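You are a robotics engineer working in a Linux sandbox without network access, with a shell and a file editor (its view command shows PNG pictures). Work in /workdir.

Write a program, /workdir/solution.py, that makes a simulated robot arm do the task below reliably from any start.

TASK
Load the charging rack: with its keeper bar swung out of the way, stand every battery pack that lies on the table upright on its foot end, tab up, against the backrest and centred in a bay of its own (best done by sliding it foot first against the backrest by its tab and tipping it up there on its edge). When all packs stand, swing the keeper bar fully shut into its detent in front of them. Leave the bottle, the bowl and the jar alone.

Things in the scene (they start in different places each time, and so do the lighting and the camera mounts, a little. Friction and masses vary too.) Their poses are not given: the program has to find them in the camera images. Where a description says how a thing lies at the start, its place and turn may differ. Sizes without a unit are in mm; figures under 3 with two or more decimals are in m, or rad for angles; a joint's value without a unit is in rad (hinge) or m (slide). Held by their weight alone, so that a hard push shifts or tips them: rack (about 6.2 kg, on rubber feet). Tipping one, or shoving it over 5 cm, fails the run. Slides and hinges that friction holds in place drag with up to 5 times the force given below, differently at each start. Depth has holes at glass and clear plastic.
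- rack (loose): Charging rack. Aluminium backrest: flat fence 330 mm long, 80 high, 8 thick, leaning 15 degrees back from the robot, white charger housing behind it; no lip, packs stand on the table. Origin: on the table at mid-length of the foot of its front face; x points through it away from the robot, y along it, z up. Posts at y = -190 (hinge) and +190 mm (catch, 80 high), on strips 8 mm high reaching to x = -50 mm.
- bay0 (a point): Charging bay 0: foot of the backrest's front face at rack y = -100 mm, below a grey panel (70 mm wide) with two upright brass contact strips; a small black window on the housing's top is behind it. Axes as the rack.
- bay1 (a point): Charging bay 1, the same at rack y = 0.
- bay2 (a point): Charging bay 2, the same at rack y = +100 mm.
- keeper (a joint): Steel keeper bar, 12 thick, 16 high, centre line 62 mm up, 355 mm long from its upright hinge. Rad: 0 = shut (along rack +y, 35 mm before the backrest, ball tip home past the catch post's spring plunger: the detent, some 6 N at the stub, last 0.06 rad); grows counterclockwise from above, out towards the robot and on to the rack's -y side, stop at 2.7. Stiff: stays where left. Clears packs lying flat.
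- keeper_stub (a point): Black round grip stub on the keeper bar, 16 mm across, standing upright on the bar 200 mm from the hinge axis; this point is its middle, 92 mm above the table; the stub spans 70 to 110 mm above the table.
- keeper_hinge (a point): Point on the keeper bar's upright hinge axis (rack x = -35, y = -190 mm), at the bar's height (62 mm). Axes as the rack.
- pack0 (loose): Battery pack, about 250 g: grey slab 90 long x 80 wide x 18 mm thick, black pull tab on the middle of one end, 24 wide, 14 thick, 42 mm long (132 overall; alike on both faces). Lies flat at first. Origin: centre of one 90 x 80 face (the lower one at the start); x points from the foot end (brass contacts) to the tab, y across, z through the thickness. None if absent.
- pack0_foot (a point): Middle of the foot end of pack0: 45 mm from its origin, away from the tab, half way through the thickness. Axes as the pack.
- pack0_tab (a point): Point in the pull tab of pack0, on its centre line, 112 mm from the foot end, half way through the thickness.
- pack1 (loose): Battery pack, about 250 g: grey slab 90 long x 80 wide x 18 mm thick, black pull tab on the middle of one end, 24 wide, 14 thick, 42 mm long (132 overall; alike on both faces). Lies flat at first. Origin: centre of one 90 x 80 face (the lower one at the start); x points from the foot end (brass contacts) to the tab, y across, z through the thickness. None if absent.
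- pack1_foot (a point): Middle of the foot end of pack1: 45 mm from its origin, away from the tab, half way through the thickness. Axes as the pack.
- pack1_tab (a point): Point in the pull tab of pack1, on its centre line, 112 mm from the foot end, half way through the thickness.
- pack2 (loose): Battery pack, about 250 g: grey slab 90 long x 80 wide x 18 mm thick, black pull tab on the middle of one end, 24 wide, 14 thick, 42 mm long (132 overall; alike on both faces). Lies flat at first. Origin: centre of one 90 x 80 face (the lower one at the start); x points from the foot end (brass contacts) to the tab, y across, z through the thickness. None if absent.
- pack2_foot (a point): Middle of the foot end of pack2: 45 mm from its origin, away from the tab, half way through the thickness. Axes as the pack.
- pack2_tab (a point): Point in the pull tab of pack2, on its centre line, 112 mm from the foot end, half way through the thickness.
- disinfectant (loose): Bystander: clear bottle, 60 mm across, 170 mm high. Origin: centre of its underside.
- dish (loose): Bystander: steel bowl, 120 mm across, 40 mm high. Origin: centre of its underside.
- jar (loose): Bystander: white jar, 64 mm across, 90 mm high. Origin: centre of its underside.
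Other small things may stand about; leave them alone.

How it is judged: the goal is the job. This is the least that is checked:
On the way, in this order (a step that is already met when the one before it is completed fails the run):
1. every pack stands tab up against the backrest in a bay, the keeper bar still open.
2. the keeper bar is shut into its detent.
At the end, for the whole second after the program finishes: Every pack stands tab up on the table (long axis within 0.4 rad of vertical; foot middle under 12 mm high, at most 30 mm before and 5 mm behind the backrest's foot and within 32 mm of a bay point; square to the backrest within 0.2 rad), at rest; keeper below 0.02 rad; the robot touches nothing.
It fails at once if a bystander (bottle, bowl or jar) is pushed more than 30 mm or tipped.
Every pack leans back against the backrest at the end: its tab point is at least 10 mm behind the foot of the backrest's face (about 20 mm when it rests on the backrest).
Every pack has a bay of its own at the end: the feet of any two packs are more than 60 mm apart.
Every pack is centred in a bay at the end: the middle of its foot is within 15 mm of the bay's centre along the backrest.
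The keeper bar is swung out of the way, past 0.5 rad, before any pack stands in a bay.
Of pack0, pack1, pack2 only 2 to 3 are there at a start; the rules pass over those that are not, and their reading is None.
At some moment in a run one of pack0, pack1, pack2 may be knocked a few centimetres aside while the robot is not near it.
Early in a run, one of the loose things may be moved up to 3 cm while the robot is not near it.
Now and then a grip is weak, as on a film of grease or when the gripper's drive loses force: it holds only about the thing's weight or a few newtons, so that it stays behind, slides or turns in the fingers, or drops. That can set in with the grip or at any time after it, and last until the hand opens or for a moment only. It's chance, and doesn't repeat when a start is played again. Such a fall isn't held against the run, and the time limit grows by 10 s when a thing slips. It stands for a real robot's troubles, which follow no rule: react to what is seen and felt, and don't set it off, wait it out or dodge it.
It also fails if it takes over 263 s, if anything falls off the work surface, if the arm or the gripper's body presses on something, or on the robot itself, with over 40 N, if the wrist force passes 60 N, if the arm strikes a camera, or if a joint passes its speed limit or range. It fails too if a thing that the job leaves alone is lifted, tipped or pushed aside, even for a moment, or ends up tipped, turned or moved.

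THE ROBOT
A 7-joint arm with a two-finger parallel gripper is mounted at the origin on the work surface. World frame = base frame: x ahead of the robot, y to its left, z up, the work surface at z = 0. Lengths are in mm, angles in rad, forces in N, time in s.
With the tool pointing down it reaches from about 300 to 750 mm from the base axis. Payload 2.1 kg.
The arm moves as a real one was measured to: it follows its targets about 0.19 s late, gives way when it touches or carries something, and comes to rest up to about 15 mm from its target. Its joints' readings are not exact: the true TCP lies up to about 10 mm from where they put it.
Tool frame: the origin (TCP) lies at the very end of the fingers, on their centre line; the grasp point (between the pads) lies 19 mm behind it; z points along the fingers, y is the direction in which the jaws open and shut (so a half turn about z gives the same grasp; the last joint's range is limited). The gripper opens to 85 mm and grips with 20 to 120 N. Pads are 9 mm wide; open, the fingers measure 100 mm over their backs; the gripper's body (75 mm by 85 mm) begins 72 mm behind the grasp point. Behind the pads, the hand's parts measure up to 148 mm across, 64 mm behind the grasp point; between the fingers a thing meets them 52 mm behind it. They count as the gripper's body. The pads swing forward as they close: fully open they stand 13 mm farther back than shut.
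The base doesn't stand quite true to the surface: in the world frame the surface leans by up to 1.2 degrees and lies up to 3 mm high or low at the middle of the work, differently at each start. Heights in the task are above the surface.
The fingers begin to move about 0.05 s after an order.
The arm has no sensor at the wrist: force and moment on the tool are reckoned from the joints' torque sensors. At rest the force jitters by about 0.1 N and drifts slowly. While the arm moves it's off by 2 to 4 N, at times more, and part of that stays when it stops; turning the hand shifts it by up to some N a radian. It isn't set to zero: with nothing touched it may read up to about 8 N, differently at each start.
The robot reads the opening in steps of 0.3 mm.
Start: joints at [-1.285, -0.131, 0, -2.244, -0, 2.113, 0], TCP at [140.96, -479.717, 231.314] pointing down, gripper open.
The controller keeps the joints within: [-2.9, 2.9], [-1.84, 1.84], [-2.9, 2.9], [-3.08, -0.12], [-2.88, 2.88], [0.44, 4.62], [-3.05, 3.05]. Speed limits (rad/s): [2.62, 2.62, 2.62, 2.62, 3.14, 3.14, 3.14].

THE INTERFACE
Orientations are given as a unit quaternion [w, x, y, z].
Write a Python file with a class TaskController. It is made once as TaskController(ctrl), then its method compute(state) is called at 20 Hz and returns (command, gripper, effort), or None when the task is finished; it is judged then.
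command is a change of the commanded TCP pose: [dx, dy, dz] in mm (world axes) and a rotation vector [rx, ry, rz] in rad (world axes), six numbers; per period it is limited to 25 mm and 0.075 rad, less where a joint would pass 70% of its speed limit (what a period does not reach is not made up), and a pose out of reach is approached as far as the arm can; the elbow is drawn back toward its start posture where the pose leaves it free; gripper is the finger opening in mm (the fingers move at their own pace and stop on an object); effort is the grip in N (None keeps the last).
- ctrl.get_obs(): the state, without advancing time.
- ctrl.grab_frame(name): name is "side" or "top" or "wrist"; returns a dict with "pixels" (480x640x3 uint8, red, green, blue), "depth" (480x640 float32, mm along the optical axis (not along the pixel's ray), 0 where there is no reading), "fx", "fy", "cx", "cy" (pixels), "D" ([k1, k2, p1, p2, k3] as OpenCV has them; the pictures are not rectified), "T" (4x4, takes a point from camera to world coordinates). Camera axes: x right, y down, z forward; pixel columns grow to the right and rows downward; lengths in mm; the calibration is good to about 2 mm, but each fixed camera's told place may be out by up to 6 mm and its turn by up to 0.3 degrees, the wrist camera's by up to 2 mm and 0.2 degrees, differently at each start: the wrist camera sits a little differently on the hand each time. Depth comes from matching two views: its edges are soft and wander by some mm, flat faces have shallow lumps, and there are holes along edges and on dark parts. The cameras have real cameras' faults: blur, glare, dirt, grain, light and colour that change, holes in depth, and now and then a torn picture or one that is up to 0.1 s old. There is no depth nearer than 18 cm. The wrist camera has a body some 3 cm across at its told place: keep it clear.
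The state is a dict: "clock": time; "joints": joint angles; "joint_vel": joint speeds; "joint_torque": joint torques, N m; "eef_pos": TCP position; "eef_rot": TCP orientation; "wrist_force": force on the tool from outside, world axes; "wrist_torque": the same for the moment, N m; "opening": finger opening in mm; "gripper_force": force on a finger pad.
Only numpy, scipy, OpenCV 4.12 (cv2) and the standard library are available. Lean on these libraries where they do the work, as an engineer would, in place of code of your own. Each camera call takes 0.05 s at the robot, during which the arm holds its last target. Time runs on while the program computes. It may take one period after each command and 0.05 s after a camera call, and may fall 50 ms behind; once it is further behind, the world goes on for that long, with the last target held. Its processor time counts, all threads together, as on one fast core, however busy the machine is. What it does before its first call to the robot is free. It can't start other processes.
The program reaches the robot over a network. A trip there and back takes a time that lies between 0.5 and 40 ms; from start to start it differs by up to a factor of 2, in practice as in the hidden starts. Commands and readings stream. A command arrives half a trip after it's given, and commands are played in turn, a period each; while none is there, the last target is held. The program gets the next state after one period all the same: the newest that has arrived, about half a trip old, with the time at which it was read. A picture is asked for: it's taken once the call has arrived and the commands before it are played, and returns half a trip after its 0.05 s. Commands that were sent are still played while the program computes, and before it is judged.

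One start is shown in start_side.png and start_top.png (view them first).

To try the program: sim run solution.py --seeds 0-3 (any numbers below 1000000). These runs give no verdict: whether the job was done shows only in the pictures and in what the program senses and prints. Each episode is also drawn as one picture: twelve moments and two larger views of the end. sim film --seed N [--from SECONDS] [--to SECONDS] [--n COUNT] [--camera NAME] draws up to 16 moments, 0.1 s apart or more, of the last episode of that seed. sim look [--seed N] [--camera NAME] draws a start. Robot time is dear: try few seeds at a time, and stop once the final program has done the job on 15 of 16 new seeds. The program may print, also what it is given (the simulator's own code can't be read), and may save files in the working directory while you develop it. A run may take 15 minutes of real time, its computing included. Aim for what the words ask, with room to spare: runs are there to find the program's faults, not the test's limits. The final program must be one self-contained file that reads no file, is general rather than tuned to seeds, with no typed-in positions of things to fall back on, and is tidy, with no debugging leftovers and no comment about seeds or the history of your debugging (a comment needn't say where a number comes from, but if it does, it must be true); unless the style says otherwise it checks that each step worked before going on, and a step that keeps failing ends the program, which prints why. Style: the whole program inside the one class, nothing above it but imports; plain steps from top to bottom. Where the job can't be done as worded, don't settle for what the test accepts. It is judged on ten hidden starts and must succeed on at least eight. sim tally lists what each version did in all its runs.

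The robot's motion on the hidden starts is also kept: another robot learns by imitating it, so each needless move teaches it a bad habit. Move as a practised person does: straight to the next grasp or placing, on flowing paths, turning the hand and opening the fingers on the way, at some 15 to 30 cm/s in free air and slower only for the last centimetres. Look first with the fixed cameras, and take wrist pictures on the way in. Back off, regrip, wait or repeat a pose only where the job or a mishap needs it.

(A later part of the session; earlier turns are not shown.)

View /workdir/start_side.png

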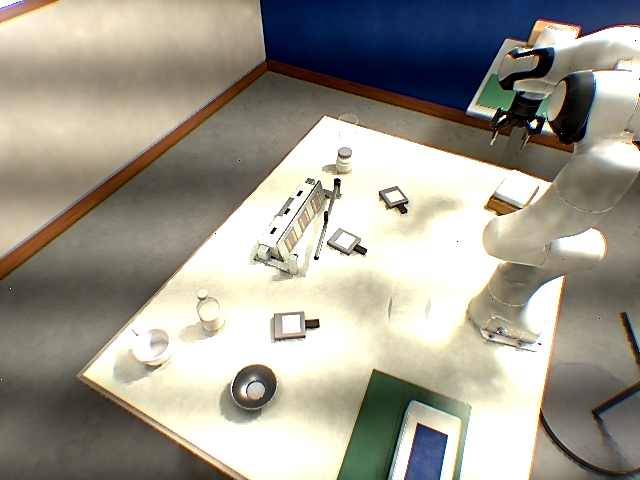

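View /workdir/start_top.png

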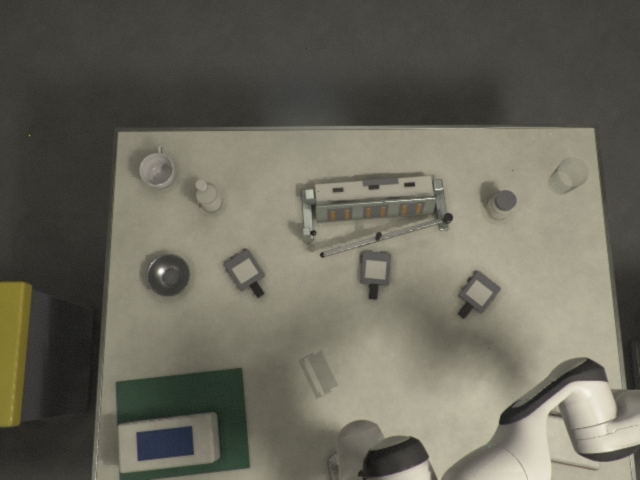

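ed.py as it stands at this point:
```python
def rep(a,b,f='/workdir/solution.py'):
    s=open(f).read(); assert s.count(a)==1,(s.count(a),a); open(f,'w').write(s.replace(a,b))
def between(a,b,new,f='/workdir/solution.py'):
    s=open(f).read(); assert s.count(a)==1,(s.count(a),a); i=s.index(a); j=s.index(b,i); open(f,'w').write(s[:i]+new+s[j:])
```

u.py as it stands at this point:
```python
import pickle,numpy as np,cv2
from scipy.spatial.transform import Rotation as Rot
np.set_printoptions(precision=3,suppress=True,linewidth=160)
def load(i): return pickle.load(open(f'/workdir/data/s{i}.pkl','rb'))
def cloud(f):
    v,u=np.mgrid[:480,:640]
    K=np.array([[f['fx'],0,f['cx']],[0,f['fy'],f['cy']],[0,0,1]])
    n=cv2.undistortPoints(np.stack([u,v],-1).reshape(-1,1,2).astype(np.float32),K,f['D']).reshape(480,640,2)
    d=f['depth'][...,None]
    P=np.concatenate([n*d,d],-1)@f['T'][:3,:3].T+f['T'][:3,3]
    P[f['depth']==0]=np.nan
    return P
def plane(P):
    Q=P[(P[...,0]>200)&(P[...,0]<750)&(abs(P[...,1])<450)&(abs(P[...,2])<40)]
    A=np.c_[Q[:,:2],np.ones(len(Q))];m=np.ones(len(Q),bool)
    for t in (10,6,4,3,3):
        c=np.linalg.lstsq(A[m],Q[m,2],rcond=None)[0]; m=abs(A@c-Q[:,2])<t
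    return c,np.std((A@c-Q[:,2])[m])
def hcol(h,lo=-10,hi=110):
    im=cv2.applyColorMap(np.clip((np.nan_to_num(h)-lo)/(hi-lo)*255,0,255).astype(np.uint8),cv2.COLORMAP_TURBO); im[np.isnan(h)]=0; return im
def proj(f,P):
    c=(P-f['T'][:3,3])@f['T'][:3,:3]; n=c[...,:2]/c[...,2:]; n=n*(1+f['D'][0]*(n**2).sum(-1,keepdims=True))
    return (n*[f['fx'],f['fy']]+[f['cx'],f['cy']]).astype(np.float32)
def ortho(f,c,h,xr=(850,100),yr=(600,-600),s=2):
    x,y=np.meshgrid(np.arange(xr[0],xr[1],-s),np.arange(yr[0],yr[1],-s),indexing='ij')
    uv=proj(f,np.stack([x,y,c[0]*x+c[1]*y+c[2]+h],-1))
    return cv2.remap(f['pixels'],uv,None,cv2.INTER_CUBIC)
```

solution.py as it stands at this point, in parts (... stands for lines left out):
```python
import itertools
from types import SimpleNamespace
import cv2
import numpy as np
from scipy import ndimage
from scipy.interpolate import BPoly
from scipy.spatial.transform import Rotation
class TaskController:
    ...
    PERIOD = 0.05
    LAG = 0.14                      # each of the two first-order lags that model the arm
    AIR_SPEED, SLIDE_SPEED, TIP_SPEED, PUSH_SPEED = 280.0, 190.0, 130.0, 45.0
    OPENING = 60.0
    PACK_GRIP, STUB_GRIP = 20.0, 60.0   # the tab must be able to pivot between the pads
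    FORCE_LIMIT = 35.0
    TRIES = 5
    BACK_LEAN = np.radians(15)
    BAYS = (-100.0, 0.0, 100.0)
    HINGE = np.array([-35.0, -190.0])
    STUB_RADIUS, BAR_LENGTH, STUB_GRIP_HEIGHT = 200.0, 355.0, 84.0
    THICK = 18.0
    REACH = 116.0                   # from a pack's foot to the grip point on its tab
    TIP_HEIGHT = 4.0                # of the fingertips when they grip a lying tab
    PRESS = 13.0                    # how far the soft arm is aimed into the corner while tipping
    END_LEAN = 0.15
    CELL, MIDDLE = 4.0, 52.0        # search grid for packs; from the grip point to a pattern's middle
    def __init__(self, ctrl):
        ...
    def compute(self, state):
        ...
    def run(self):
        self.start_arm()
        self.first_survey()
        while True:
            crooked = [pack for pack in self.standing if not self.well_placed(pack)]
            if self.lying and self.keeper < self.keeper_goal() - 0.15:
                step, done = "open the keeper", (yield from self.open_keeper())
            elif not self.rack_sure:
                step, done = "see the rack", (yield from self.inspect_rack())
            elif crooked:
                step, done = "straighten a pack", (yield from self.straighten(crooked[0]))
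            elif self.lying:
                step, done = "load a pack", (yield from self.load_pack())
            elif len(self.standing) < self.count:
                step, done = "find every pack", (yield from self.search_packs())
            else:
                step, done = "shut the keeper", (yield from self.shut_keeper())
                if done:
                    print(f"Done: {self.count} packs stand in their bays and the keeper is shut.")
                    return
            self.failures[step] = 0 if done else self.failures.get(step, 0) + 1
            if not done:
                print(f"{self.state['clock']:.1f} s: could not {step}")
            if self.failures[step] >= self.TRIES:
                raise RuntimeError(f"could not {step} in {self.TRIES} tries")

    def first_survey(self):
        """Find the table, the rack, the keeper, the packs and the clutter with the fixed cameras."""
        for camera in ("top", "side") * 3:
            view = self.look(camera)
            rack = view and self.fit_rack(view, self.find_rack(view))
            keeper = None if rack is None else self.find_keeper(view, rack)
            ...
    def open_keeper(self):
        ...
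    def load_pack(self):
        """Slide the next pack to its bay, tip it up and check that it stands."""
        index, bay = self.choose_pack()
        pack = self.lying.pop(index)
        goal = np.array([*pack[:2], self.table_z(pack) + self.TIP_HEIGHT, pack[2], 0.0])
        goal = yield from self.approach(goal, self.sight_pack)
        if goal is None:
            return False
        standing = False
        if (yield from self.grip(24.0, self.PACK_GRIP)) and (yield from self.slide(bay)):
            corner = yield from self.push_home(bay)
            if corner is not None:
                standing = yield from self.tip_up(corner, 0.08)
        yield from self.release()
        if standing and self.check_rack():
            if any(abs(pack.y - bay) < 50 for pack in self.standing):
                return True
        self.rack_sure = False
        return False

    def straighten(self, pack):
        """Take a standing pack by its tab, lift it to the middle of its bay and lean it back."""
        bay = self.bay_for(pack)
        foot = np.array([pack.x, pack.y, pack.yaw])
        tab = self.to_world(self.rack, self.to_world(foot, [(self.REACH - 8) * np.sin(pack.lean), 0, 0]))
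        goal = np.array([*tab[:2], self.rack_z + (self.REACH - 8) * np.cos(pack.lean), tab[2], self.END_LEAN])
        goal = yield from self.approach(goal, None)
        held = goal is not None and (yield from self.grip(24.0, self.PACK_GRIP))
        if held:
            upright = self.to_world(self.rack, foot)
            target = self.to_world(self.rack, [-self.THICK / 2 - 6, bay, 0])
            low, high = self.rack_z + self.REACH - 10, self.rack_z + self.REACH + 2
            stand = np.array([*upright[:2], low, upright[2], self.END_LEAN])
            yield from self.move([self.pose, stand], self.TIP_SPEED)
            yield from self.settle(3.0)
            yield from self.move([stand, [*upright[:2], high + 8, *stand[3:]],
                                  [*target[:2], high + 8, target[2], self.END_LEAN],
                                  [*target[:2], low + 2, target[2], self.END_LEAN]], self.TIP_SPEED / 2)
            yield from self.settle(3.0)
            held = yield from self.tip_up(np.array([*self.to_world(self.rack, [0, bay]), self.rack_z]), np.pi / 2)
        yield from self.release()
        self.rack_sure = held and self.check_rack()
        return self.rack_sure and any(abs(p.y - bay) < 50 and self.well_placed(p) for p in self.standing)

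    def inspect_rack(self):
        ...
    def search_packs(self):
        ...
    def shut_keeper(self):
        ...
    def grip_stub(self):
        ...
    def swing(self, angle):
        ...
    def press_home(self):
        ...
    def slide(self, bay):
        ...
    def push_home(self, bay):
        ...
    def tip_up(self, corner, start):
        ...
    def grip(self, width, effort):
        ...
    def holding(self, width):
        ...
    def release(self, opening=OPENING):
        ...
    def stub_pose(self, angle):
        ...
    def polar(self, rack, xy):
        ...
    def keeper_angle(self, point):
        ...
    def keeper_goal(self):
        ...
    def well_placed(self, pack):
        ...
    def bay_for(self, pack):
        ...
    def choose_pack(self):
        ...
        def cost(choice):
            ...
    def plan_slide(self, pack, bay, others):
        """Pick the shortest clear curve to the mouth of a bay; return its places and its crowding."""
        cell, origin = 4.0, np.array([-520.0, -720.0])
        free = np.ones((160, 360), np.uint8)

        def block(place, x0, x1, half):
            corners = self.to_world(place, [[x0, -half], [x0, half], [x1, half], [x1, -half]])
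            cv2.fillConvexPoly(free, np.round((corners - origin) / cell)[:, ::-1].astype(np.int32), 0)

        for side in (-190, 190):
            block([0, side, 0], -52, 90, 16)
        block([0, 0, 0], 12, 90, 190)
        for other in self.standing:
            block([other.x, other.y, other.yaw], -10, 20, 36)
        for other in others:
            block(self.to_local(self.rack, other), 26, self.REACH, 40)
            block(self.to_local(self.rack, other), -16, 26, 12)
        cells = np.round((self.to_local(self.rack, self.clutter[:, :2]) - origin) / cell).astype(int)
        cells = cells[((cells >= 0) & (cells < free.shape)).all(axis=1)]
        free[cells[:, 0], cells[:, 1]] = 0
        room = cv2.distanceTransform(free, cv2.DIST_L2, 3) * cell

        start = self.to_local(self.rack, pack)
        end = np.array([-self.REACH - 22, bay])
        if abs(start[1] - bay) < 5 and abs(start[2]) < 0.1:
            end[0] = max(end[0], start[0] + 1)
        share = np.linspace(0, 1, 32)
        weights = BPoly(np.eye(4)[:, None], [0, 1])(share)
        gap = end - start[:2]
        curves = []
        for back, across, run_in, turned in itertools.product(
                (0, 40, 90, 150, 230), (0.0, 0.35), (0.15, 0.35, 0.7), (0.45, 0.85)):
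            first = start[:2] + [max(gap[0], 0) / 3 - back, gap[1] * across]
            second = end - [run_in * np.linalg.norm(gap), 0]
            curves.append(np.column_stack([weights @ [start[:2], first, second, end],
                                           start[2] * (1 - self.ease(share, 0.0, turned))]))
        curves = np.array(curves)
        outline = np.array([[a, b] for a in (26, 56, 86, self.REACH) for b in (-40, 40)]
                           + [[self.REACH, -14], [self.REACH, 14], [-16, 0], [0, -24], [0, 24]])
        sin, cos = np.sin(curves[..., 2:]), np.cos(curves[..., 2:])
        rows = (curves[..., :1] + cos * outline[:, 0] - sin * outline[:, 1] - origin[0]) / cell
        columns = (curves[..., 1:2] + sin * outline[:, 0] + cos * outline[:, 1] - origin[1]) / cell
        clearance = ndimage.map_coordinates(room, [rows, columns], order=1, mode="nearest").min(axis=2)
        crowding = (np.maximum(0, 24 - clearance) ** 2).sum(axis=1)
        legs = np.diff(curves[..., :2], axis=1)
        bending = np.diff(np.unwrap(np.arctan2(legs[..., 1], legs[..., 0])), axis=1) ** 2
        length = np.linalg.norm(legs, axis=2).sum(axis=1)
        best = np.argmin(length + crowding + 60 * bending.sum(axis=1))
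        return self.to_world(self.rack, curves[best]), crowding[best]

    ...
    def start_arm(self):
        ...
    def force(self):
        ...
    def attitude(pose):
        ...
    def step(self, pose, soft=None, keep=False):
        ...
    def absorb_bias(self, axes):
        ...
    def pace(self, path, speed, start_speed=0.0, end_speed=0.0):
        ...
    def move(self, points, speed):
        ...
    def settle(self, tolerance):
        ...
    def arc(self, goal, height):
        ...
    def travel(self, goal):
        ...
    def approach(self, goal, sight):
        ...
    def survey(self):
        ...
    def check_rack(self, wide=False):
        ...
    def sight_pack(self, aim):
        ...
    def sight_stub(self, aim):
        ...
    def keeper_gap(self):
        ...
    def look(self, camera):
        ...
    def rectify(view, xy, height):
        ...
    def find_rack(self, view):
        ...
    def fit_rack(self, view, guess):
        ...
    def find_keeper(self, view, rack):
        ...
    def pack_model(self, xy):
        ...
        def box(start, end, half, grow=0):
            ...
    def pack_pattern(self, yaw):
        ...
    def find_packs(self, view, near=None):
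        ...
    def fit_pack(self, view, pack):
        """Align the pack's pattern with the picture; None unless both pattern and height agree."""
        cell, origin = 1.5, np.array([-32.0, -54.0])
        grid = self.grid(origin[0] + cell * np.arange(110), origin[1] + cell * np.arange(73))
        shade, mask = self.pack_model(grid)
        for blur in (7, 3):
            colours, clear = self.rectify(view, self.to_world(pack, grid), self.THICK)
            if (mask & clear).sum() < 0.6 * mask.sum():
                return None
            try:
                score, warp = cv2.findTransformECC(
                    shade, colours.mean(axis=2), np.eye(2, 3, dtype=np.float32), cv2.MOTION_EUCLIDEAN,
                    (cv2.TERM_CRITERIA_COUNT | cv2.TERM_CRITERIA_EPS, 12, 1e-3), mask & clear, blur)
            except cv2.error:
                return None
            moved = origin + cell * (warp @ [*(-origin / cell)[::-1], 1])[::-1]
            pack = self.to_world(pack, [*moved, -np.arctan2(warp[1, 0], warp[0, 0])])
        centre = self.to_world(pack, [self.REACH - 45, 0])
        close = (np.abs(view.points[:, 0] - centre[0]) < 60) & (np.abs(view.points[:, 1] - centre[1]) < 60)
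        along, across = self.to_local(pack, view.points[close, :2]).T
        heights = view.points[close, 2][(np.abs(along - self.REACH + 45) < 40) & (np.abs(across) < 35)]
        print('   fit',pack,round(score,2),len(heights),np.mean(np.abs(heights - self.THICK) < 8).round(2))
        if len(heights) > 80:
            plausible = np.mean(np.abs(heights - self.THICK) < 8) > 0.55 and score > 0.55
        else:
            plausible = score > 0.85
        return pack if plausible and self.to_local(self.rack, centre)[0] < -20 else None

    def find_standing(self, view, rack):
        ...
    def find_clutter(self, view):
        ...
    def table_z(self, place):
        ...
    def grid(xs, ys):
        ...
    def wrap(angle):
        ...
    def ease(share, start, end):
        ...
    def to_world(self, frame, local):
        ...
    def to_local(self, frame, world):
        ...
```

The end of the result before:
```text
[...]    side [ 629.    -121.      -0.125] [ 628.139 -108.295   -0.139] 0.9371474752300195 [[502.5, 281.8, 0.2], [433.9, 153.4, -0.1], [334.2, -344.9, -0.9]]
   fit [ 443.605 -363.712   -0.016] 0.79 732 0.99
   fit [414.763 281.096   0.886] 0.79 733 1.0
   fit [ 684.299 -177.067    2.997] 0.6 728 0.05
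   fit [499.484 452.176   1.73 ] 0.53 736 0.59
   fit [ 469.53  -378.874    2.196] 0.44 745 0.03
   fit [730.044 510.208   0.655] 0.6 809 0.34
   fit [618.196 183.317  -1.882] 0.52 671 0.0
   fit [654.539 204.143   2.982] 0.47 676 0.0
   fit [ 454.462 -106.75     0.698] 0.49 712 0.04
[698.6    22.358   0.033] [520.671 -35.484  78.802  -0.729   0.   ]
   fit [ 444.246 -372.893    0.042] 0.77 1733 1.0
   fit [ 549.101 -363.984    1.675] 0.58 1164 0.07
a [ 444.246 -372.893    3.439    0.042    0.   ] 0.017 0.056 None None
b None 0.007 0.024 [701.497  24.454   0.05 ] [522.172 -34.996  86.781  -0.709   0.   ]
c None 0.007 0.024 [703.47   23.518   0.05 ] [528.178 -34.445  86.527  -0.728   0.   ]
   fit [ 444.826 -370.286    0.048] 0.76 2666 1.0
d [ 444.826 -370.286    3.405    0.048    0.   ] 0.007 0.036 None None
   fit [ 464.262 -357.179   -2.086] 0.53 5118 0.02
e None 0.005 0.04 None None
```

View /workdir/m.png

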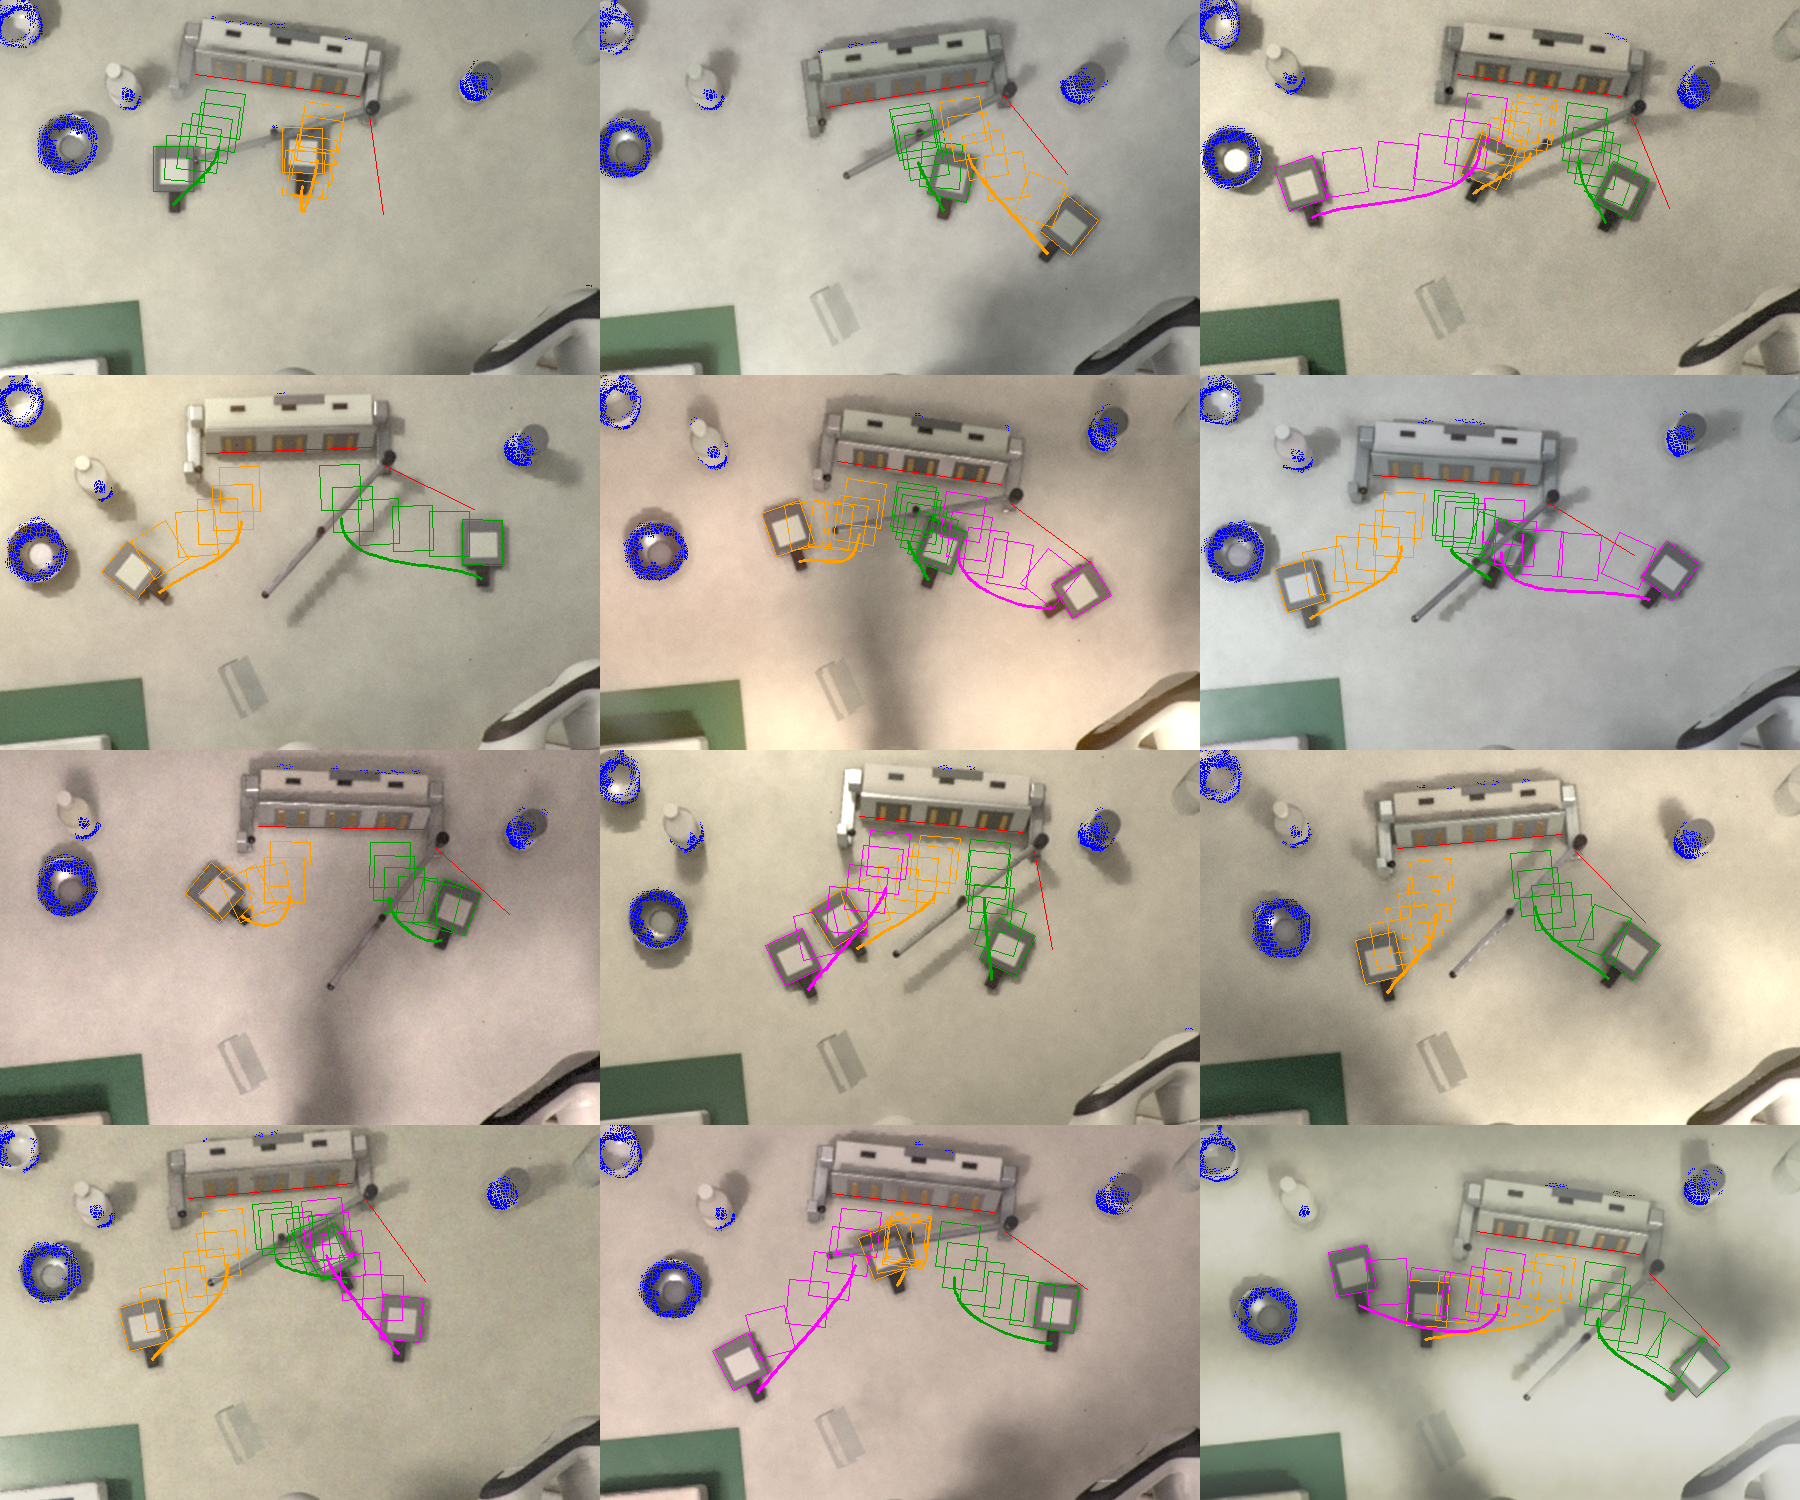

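```bash
cd /workdir; python3 - <<'E'
from ed import *
between("        print('   fit'","        return pack if plausible",'''        heights = heights[np.abs(heights - 62) > 16]            # the keeper bar may pass over the pack
        if len(heights) > 80:
            plausible = score > 0.6 and score + np.mean(np.abs(heights - self.THICK) < 8) > 1.38
        else:
            plausible = score > 0.76
''')
rep("""        for side in (-190, 190):
            block([0, side, 0], -52, 90, 16)
""","""        block([0, -190, 0], -52, 90, 16)
        block([0, 197, 0], -62, 90, 22)
""")
E
cat > dbg.py <<'E'

import pickle, time, os
_Base = TaskController
class TaskController(_Base):
    def __init__(s, ctrl):
        class W:
            def grab_frame(w, n):
                f = ctrl.grab_frame(n); s.frames.append((n, s.state['clock'], s.tag, f)); return f
        s.frames=[]; s.log=[]; s.tag=''; s.id=time.time_ns()%10**9
        super().__init__(W())
        np.set_printoptions(precision=2,suppress=True,linewidth=200)
        def gen(n):
            f=getattr(s,n)
            def g(*a,**k):
                old=s.tag; s.tag=n; t0=s.state['clock']
                r=yield from f(*a,**k)
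                s.tag=old
                print(f"{t0:5.1f}-{s.state['clock']:5.1f} {n} -> {r} err{s.state['eef_pos']-s.pose[:3]} F{s.force()} op{s.state['opening']:.0f} k{s.keeper:.3f}")
                return r
            setattr(s,n,g)
        def fn(n):
            f=getattr(s,n)
            def g(*a,**k):
                t=time.process_time(); r=f(*a,**k); t=time.process_time()-t
                x=''
                if n in('check_rack','survey','first_survey'): x=f"rack{s.rack} z{s.rack_z:.1f} sure{s.rack_sure} ly{np.round(s.lying,1).tolist()} st{[np.round([p.x,p.y,p.yaw,p.lean],2).tolist() for p in s.standing]}"
                if n.startswith('sight'): x=f"h{s.state['eef_pos'][2]-a[0][2]:.0f}"+(f" rack{s.rack} {s.rack_sure}" if 'stub' in n else '')
                print(f"   {s.state['clock']:5.1f} {n} [{len(s.frames)-1}] {t*1000:.0f}ms -> {r} {x}")
                return r
            setattr(s,n,g)
        for n in 'approach grip swing press_home slide push_home tip_up release inspect_rack search_packs straighten'.split(): gen(n)
        for n in 'first_survey survey check_rack sight_pack sight_stub keeper_gap'.split(): fn(n)
    def compute(s, st):
        try: r=super().compute(st)
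        except Exception:
            import traceback; print(traceback.format_exc()); r=None
        s.log.append(dict(st,pose=s.pose.copy(),sent=s.sent.copy(),tag=s.tag,rack=None if s.rack is None else s.rack.copy(),F=s.force(),op=s.opening))
        if r is None:
            pickle.dump((s.log,s.frames),open(f'/workdir/data/r_{s.id}.pkl','wb')); print('LOG',s.id)
        return r
E
cat > go.sh <<'E'
#!/bin/bash
# usage: go.sh seeds [extra.py]
cd /workdir; cat solution.py dbg.py $2 > dev.py; sim run dev.py --seeds $1 > last.txt 2>&1
python3 - <<'P'
import re,os
seed=None
for l in open('/workdir/last.txt'):
    m=re.match(r'seed (\d+):',l)
    if m: seed=m[1]
    m=re.search(r'LOG (\d+)',l)
    if m: os.rename(f'/workdir/data/r_{m[1]}.pkl',f'/workdir/data/run{seed}.pkl')
P
cat last.txt >> all.txt
E
chmod +x go.sh; python3 -c "
from u import *
from solution import TaskController as TC
class C:
    def __init__(s,d): s.d=d
    def grab_frame(s,n): return s.d[n]
d=load(0);c=TC(C(d));c.state=d['st'];c.start_arm();c.first_survey();q=c.clutter;print(q[(abs(q[:,1])<200)&(q[:,0]<700)]);p,cr=c.plan_slide(c.lying[1],-100,[]);print(c.to_local(c.rack,p[::4]),cr)
"; ./go.sh 3; cat last.txt
```

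```text
[[599.734  53.105  17.72 ]
 [597.339  50.422  27.131]
 [599.342  47.623  18.854]
 [597.106  55.912  17.135]
 [594.225  53.222  28.579]
 [594.16   50.496  28.618]
 [594.106  47.77   28.616]
 [594.051  45.043  28.613]]
[[-192.551  -76.483    0.124]
 [-229.673  -79.974    0.099]
 [-242.785  -83.881    0.048]
 [-237.589  -87.917    0.007]
 [-219.783  -91.794    0.   ]
 [-195.067  -95.224    0.   ]
 [-169.141  -97.919    0.   ]
 [-147.703  -99.591    0.   ]] 252.96194
seed 3: ran (57.13 s, 0.21 s of it while the program computed)
  peaks (forces smoothed over 0.04 s; joint_speed as a share of its limit): {'wrist_N': 8.19, 'joint_speed': 0.49}
  printed:
         0.0 first_survey [0] 301ms -> None rack[698.6   22.36   0.03] z-1.8 sureFalse ly[[443.6, -363.7, -0.0], [414.8, 281.1, 0.9]] st[]
         2.6 sight_stub [1] 24ms -> [521.71 -34.81  85.68  -0.72   0.  ] h134 rack[699.93  22.9    0.05] True
         2.8 sight_stub [2] 13ms -> [522.38 -32.92  85.89  -0.71   0.  ] h82 rack[700.58  27.44   0.05] True
         3.0 sight_stub [3] 24ms -> [522.33 -32.41  85.81  -0.71   0.  ] h54 rack[700.58  27.44   0.05] True
      0.0-  4.8 approach -> [522.33 -32.41  85.81  -0.71   0.  ] err[ 1.39 -1.34 -0.96] F[-1.63  0.18 -0.81] op60 k0.811
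      4.8-  5.3 grip -> True err[ 0.7  -0.99  0.28] F[ 1.44  0.3  -2.76] op13 k0.811
      5.3-  7.8 swing -> True err[-9.26 -4.24 -2.37] F[-3.59 -2.43 -5.3 ] op13 k2.619
      7.8-  8.4 release -> None err[ 2.11 -2.42 -3.57] F[ 0.18 -1.54 -0.6 ] op58 k2.619
         8.4 survey [4] 228ms -> None rack[700.58  27.44   0.05] z7.7 sureTrue ly[[411.7, 279.7, 0.9], [443.6, -363.7, -0.0]] st[]
        10.3 sight_pack [5] 56ms -> [ 445.64 -370.98    3.45    0.04    0.  ] h145
        10.4 sight_pack [6] 66ms -> [ 445.98 -369.93    3.64    0.05    0.  ] h106
        10.6 sight_pack [7] 52ms -> [ 440.01 -370.09    3.36    0.06    0.  ] h73
      8.4- 12.5 approach -> [ 440.01 -370.09    3.36    0.06    0.  ] err[ 1.63  0.08 -1.72] F[ 0.56 -0.93 -0.93] op60 k2.619
     12.5- 12.9 grip -> True err[ 1.93 -0.17  0.16] F[-0.59  0.49 -1.37] op23 k2.619
     12.9- 15.1 slide -> True err[-16.72  -6.99   5.68] F[-0.88 -0.61 -1.21] op23 k2.619
     15.1- 15.8 push_home -> [700.89 -72.66   7.7 ] err[-16.12  -2.58   0.93] F[-4.29 -0.92  1.24] op23 k2.619
     15.8- 17.6 tip_up -> True err[-2.    0.34  6.54] F[-0.22  1.35  3.79] op23 k2.619
     17.6- 18.1 release -> None err[ 2.16 -3.5  -6.43] F[0.18 0.28 0.97] op59 k2.619
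        18.1 check_rack [8] 24ms -> True rack[699.25  21.37   0.05] z5.5 sureTrue ly[[411.7, 279.7, 0.9]] st[[-8.25, -92.0, -0.0, 0.18]]
     18.1- 20.5 approach -> [715.42 -69.92 111.74   0.05   0.15] err[-0.33  0.15 -1.68] F[-0.51  0.48 -0.45] op60 k2.619
     20.5- 20.9 grip -> True err[0.58 0.18 1.78] F[0.48 0.06 0.54] op22 k2.619
     22.3- 23.8 tip_up -> True err[-3.52 -0.82 -2.45] F[-6.79 -1.51  4.51] op22 k2.619
     23.8- 24.3 release -> None err[ 0.52 -1.93 -5.7 ] F[-0.52  1.19  1.66] op59 k2.619
        24.3 check_rack [9] 25ms -> True rack[699.1   18.36   0.05] z5.5 sureTrue ly[[411.7, 279.7, 0.9]] st[[-42.65, -98.0, 0.0, 0.58]]
     18.1- 24.3 straighten -> False err[ 0.52 -1.93 -5.7 ] F[-0.52  1.19  1.66] op59 k2.619
    24.3 s: could not straighten a pack
     24.3- 26.7 approach -> [721.11 -78.6   95.59   0.05   0.15] err[ 0.13 -0.04 -2.44] F[1.52 0.35 0.72] op60 k2.619
     26.7- 27.1 grip -> True err[ 0.69 -0.05  1.18] F[-0.4  -0.82  0.14] op23 k2.619
     30.9- 31.7 tip_up -> True err[ -3.39   1.14 -10.28] F[-5.87 -0.61 -0.92] op23 k2.619
     31.7- 32.2 release -> None err[-1.04 -0.98 -3.59] F[-0.75 -0.24  0.27] op59 k2.619
        32.2 check_rack [10] 19ms -> True rack[698.82  21.34   0.05] z5.5 sureTrue ly[[411.7, 279.7, 0.9]] st[[-40.67, -102.0, 0.0, 0.57]]
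     24.3- 32.2 straighten -> False err[-1.04 -0.98 -3.59] F[-0.75 -0.24  0.27] op59 k2.619
    32.2 s: could not straighten a pack
     32.2- 34.6 approach -> [721.57 -79.59  96.49   0.05   0.15] err[ 0.03 -0.24 -2.38] F[-0.39  0.02 -0.58] op60 k2.619
     34.6- 35.0 grip -> True err[1.08 0.03 1.4 ] F[ 0.52 -0.29  0.61] op23 k2.619
     38.7- 39.5 tip_up -> True err[ -2.91  -1.76 -10.12] F[-5.6  -1.34  0.39] op23 k2.619
     39.5- 40.0 release -> None err[-1.24 -0.89 -3.42] F[-1.57 -0.68  2.41] op59 k2.619
        40.0 check_rack [11] 16ms -> True rack[698.85  21.35   0.05] z5.5 sureTrue ly[[411.7, 279.7, 0.9]] st[[-40.17, -102.0, -0.0, 0.56]]
     32.2- 40.0 straighten -> False err[-1.24 -0.89 -3.42] F[-1.57 -0.68  2.41] op59 k2.619
    40.0 s: could not straighten a pack
     40.0- 42.4 approach -> [721.62 -79.75  96.81   0.05   0.15] err[-0.23 -0.24 -2.29] F[-0.11 -0.01 -0.04] op60 k2.619
     42.4- 42.8 grip -> True err[0.81 0.43 1.41] F[0.33 0.27 0.39] op23 k2.619
     46.6- 47.4 tip_up -> True err[-3.15 -1.41 -9.96] F[-6.5  -2.29 -0.38] op23 k2.619
     47.4- 47.9 release -> None err[-1.11 -0.81 -3.51] F[-1.09 -0.85  1.12] op59 k2.619
        47.9 check_rack [12] 17ms -> True rack[698.84  21.35   0.05] z5.5 sureTrue ly[[411.7, 279.7, 0.9]] st[[-40.04, -100.0, -0.0, 0.56]]
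     40.0- 47.9 straighten -> False err[-1.11 -0.81 -3.51] F[-1.09 -0.85  1.12] op59 k2.619
    47.9 s: could not straighten a pack
     47.9- 50.3 approach -> [721.54 -77.81  96.83   0.05   0.15] err[-0.37 -0.24 -2.24] F[-0.34 -0.78  0.27] op60 k2.619
     50.3- 50.7 grip -> True err[ 0.67 -0.11  1.49] F[0.41 0.1  0.25] op23 k2.619
     54.4- 55.2 tip_up -> True err[-3.36  0.48 -9.98] F[-4.74  0.68 -0.8 ] op23 k2.619
     55.2- 55.7 release -> None err[-0.98 -0.98 -3.64] F[-0.99  0.14  1.48] op59 k2.619
        55.7 check_rack [13] 19ms -> True rack[698.94  20.68   0.05] z5.6 sureTrue ly[[411.7, 279.7, 0.9]] st[[-40.13, -98.0, -0.0, 0.56]]
     47.9- 55.7 straighten -> False err[-0.98 -0.98 -3.64] F[-0.99  0.14  1.48] op59 k2.619
    55.7 s: could not straighten a pack
    Stopped: could not straighten a pack in 5 tries
    LOG 833466926
seed 3 drawn, picture: /workdir/pics/film_14_3.png
1 run
```

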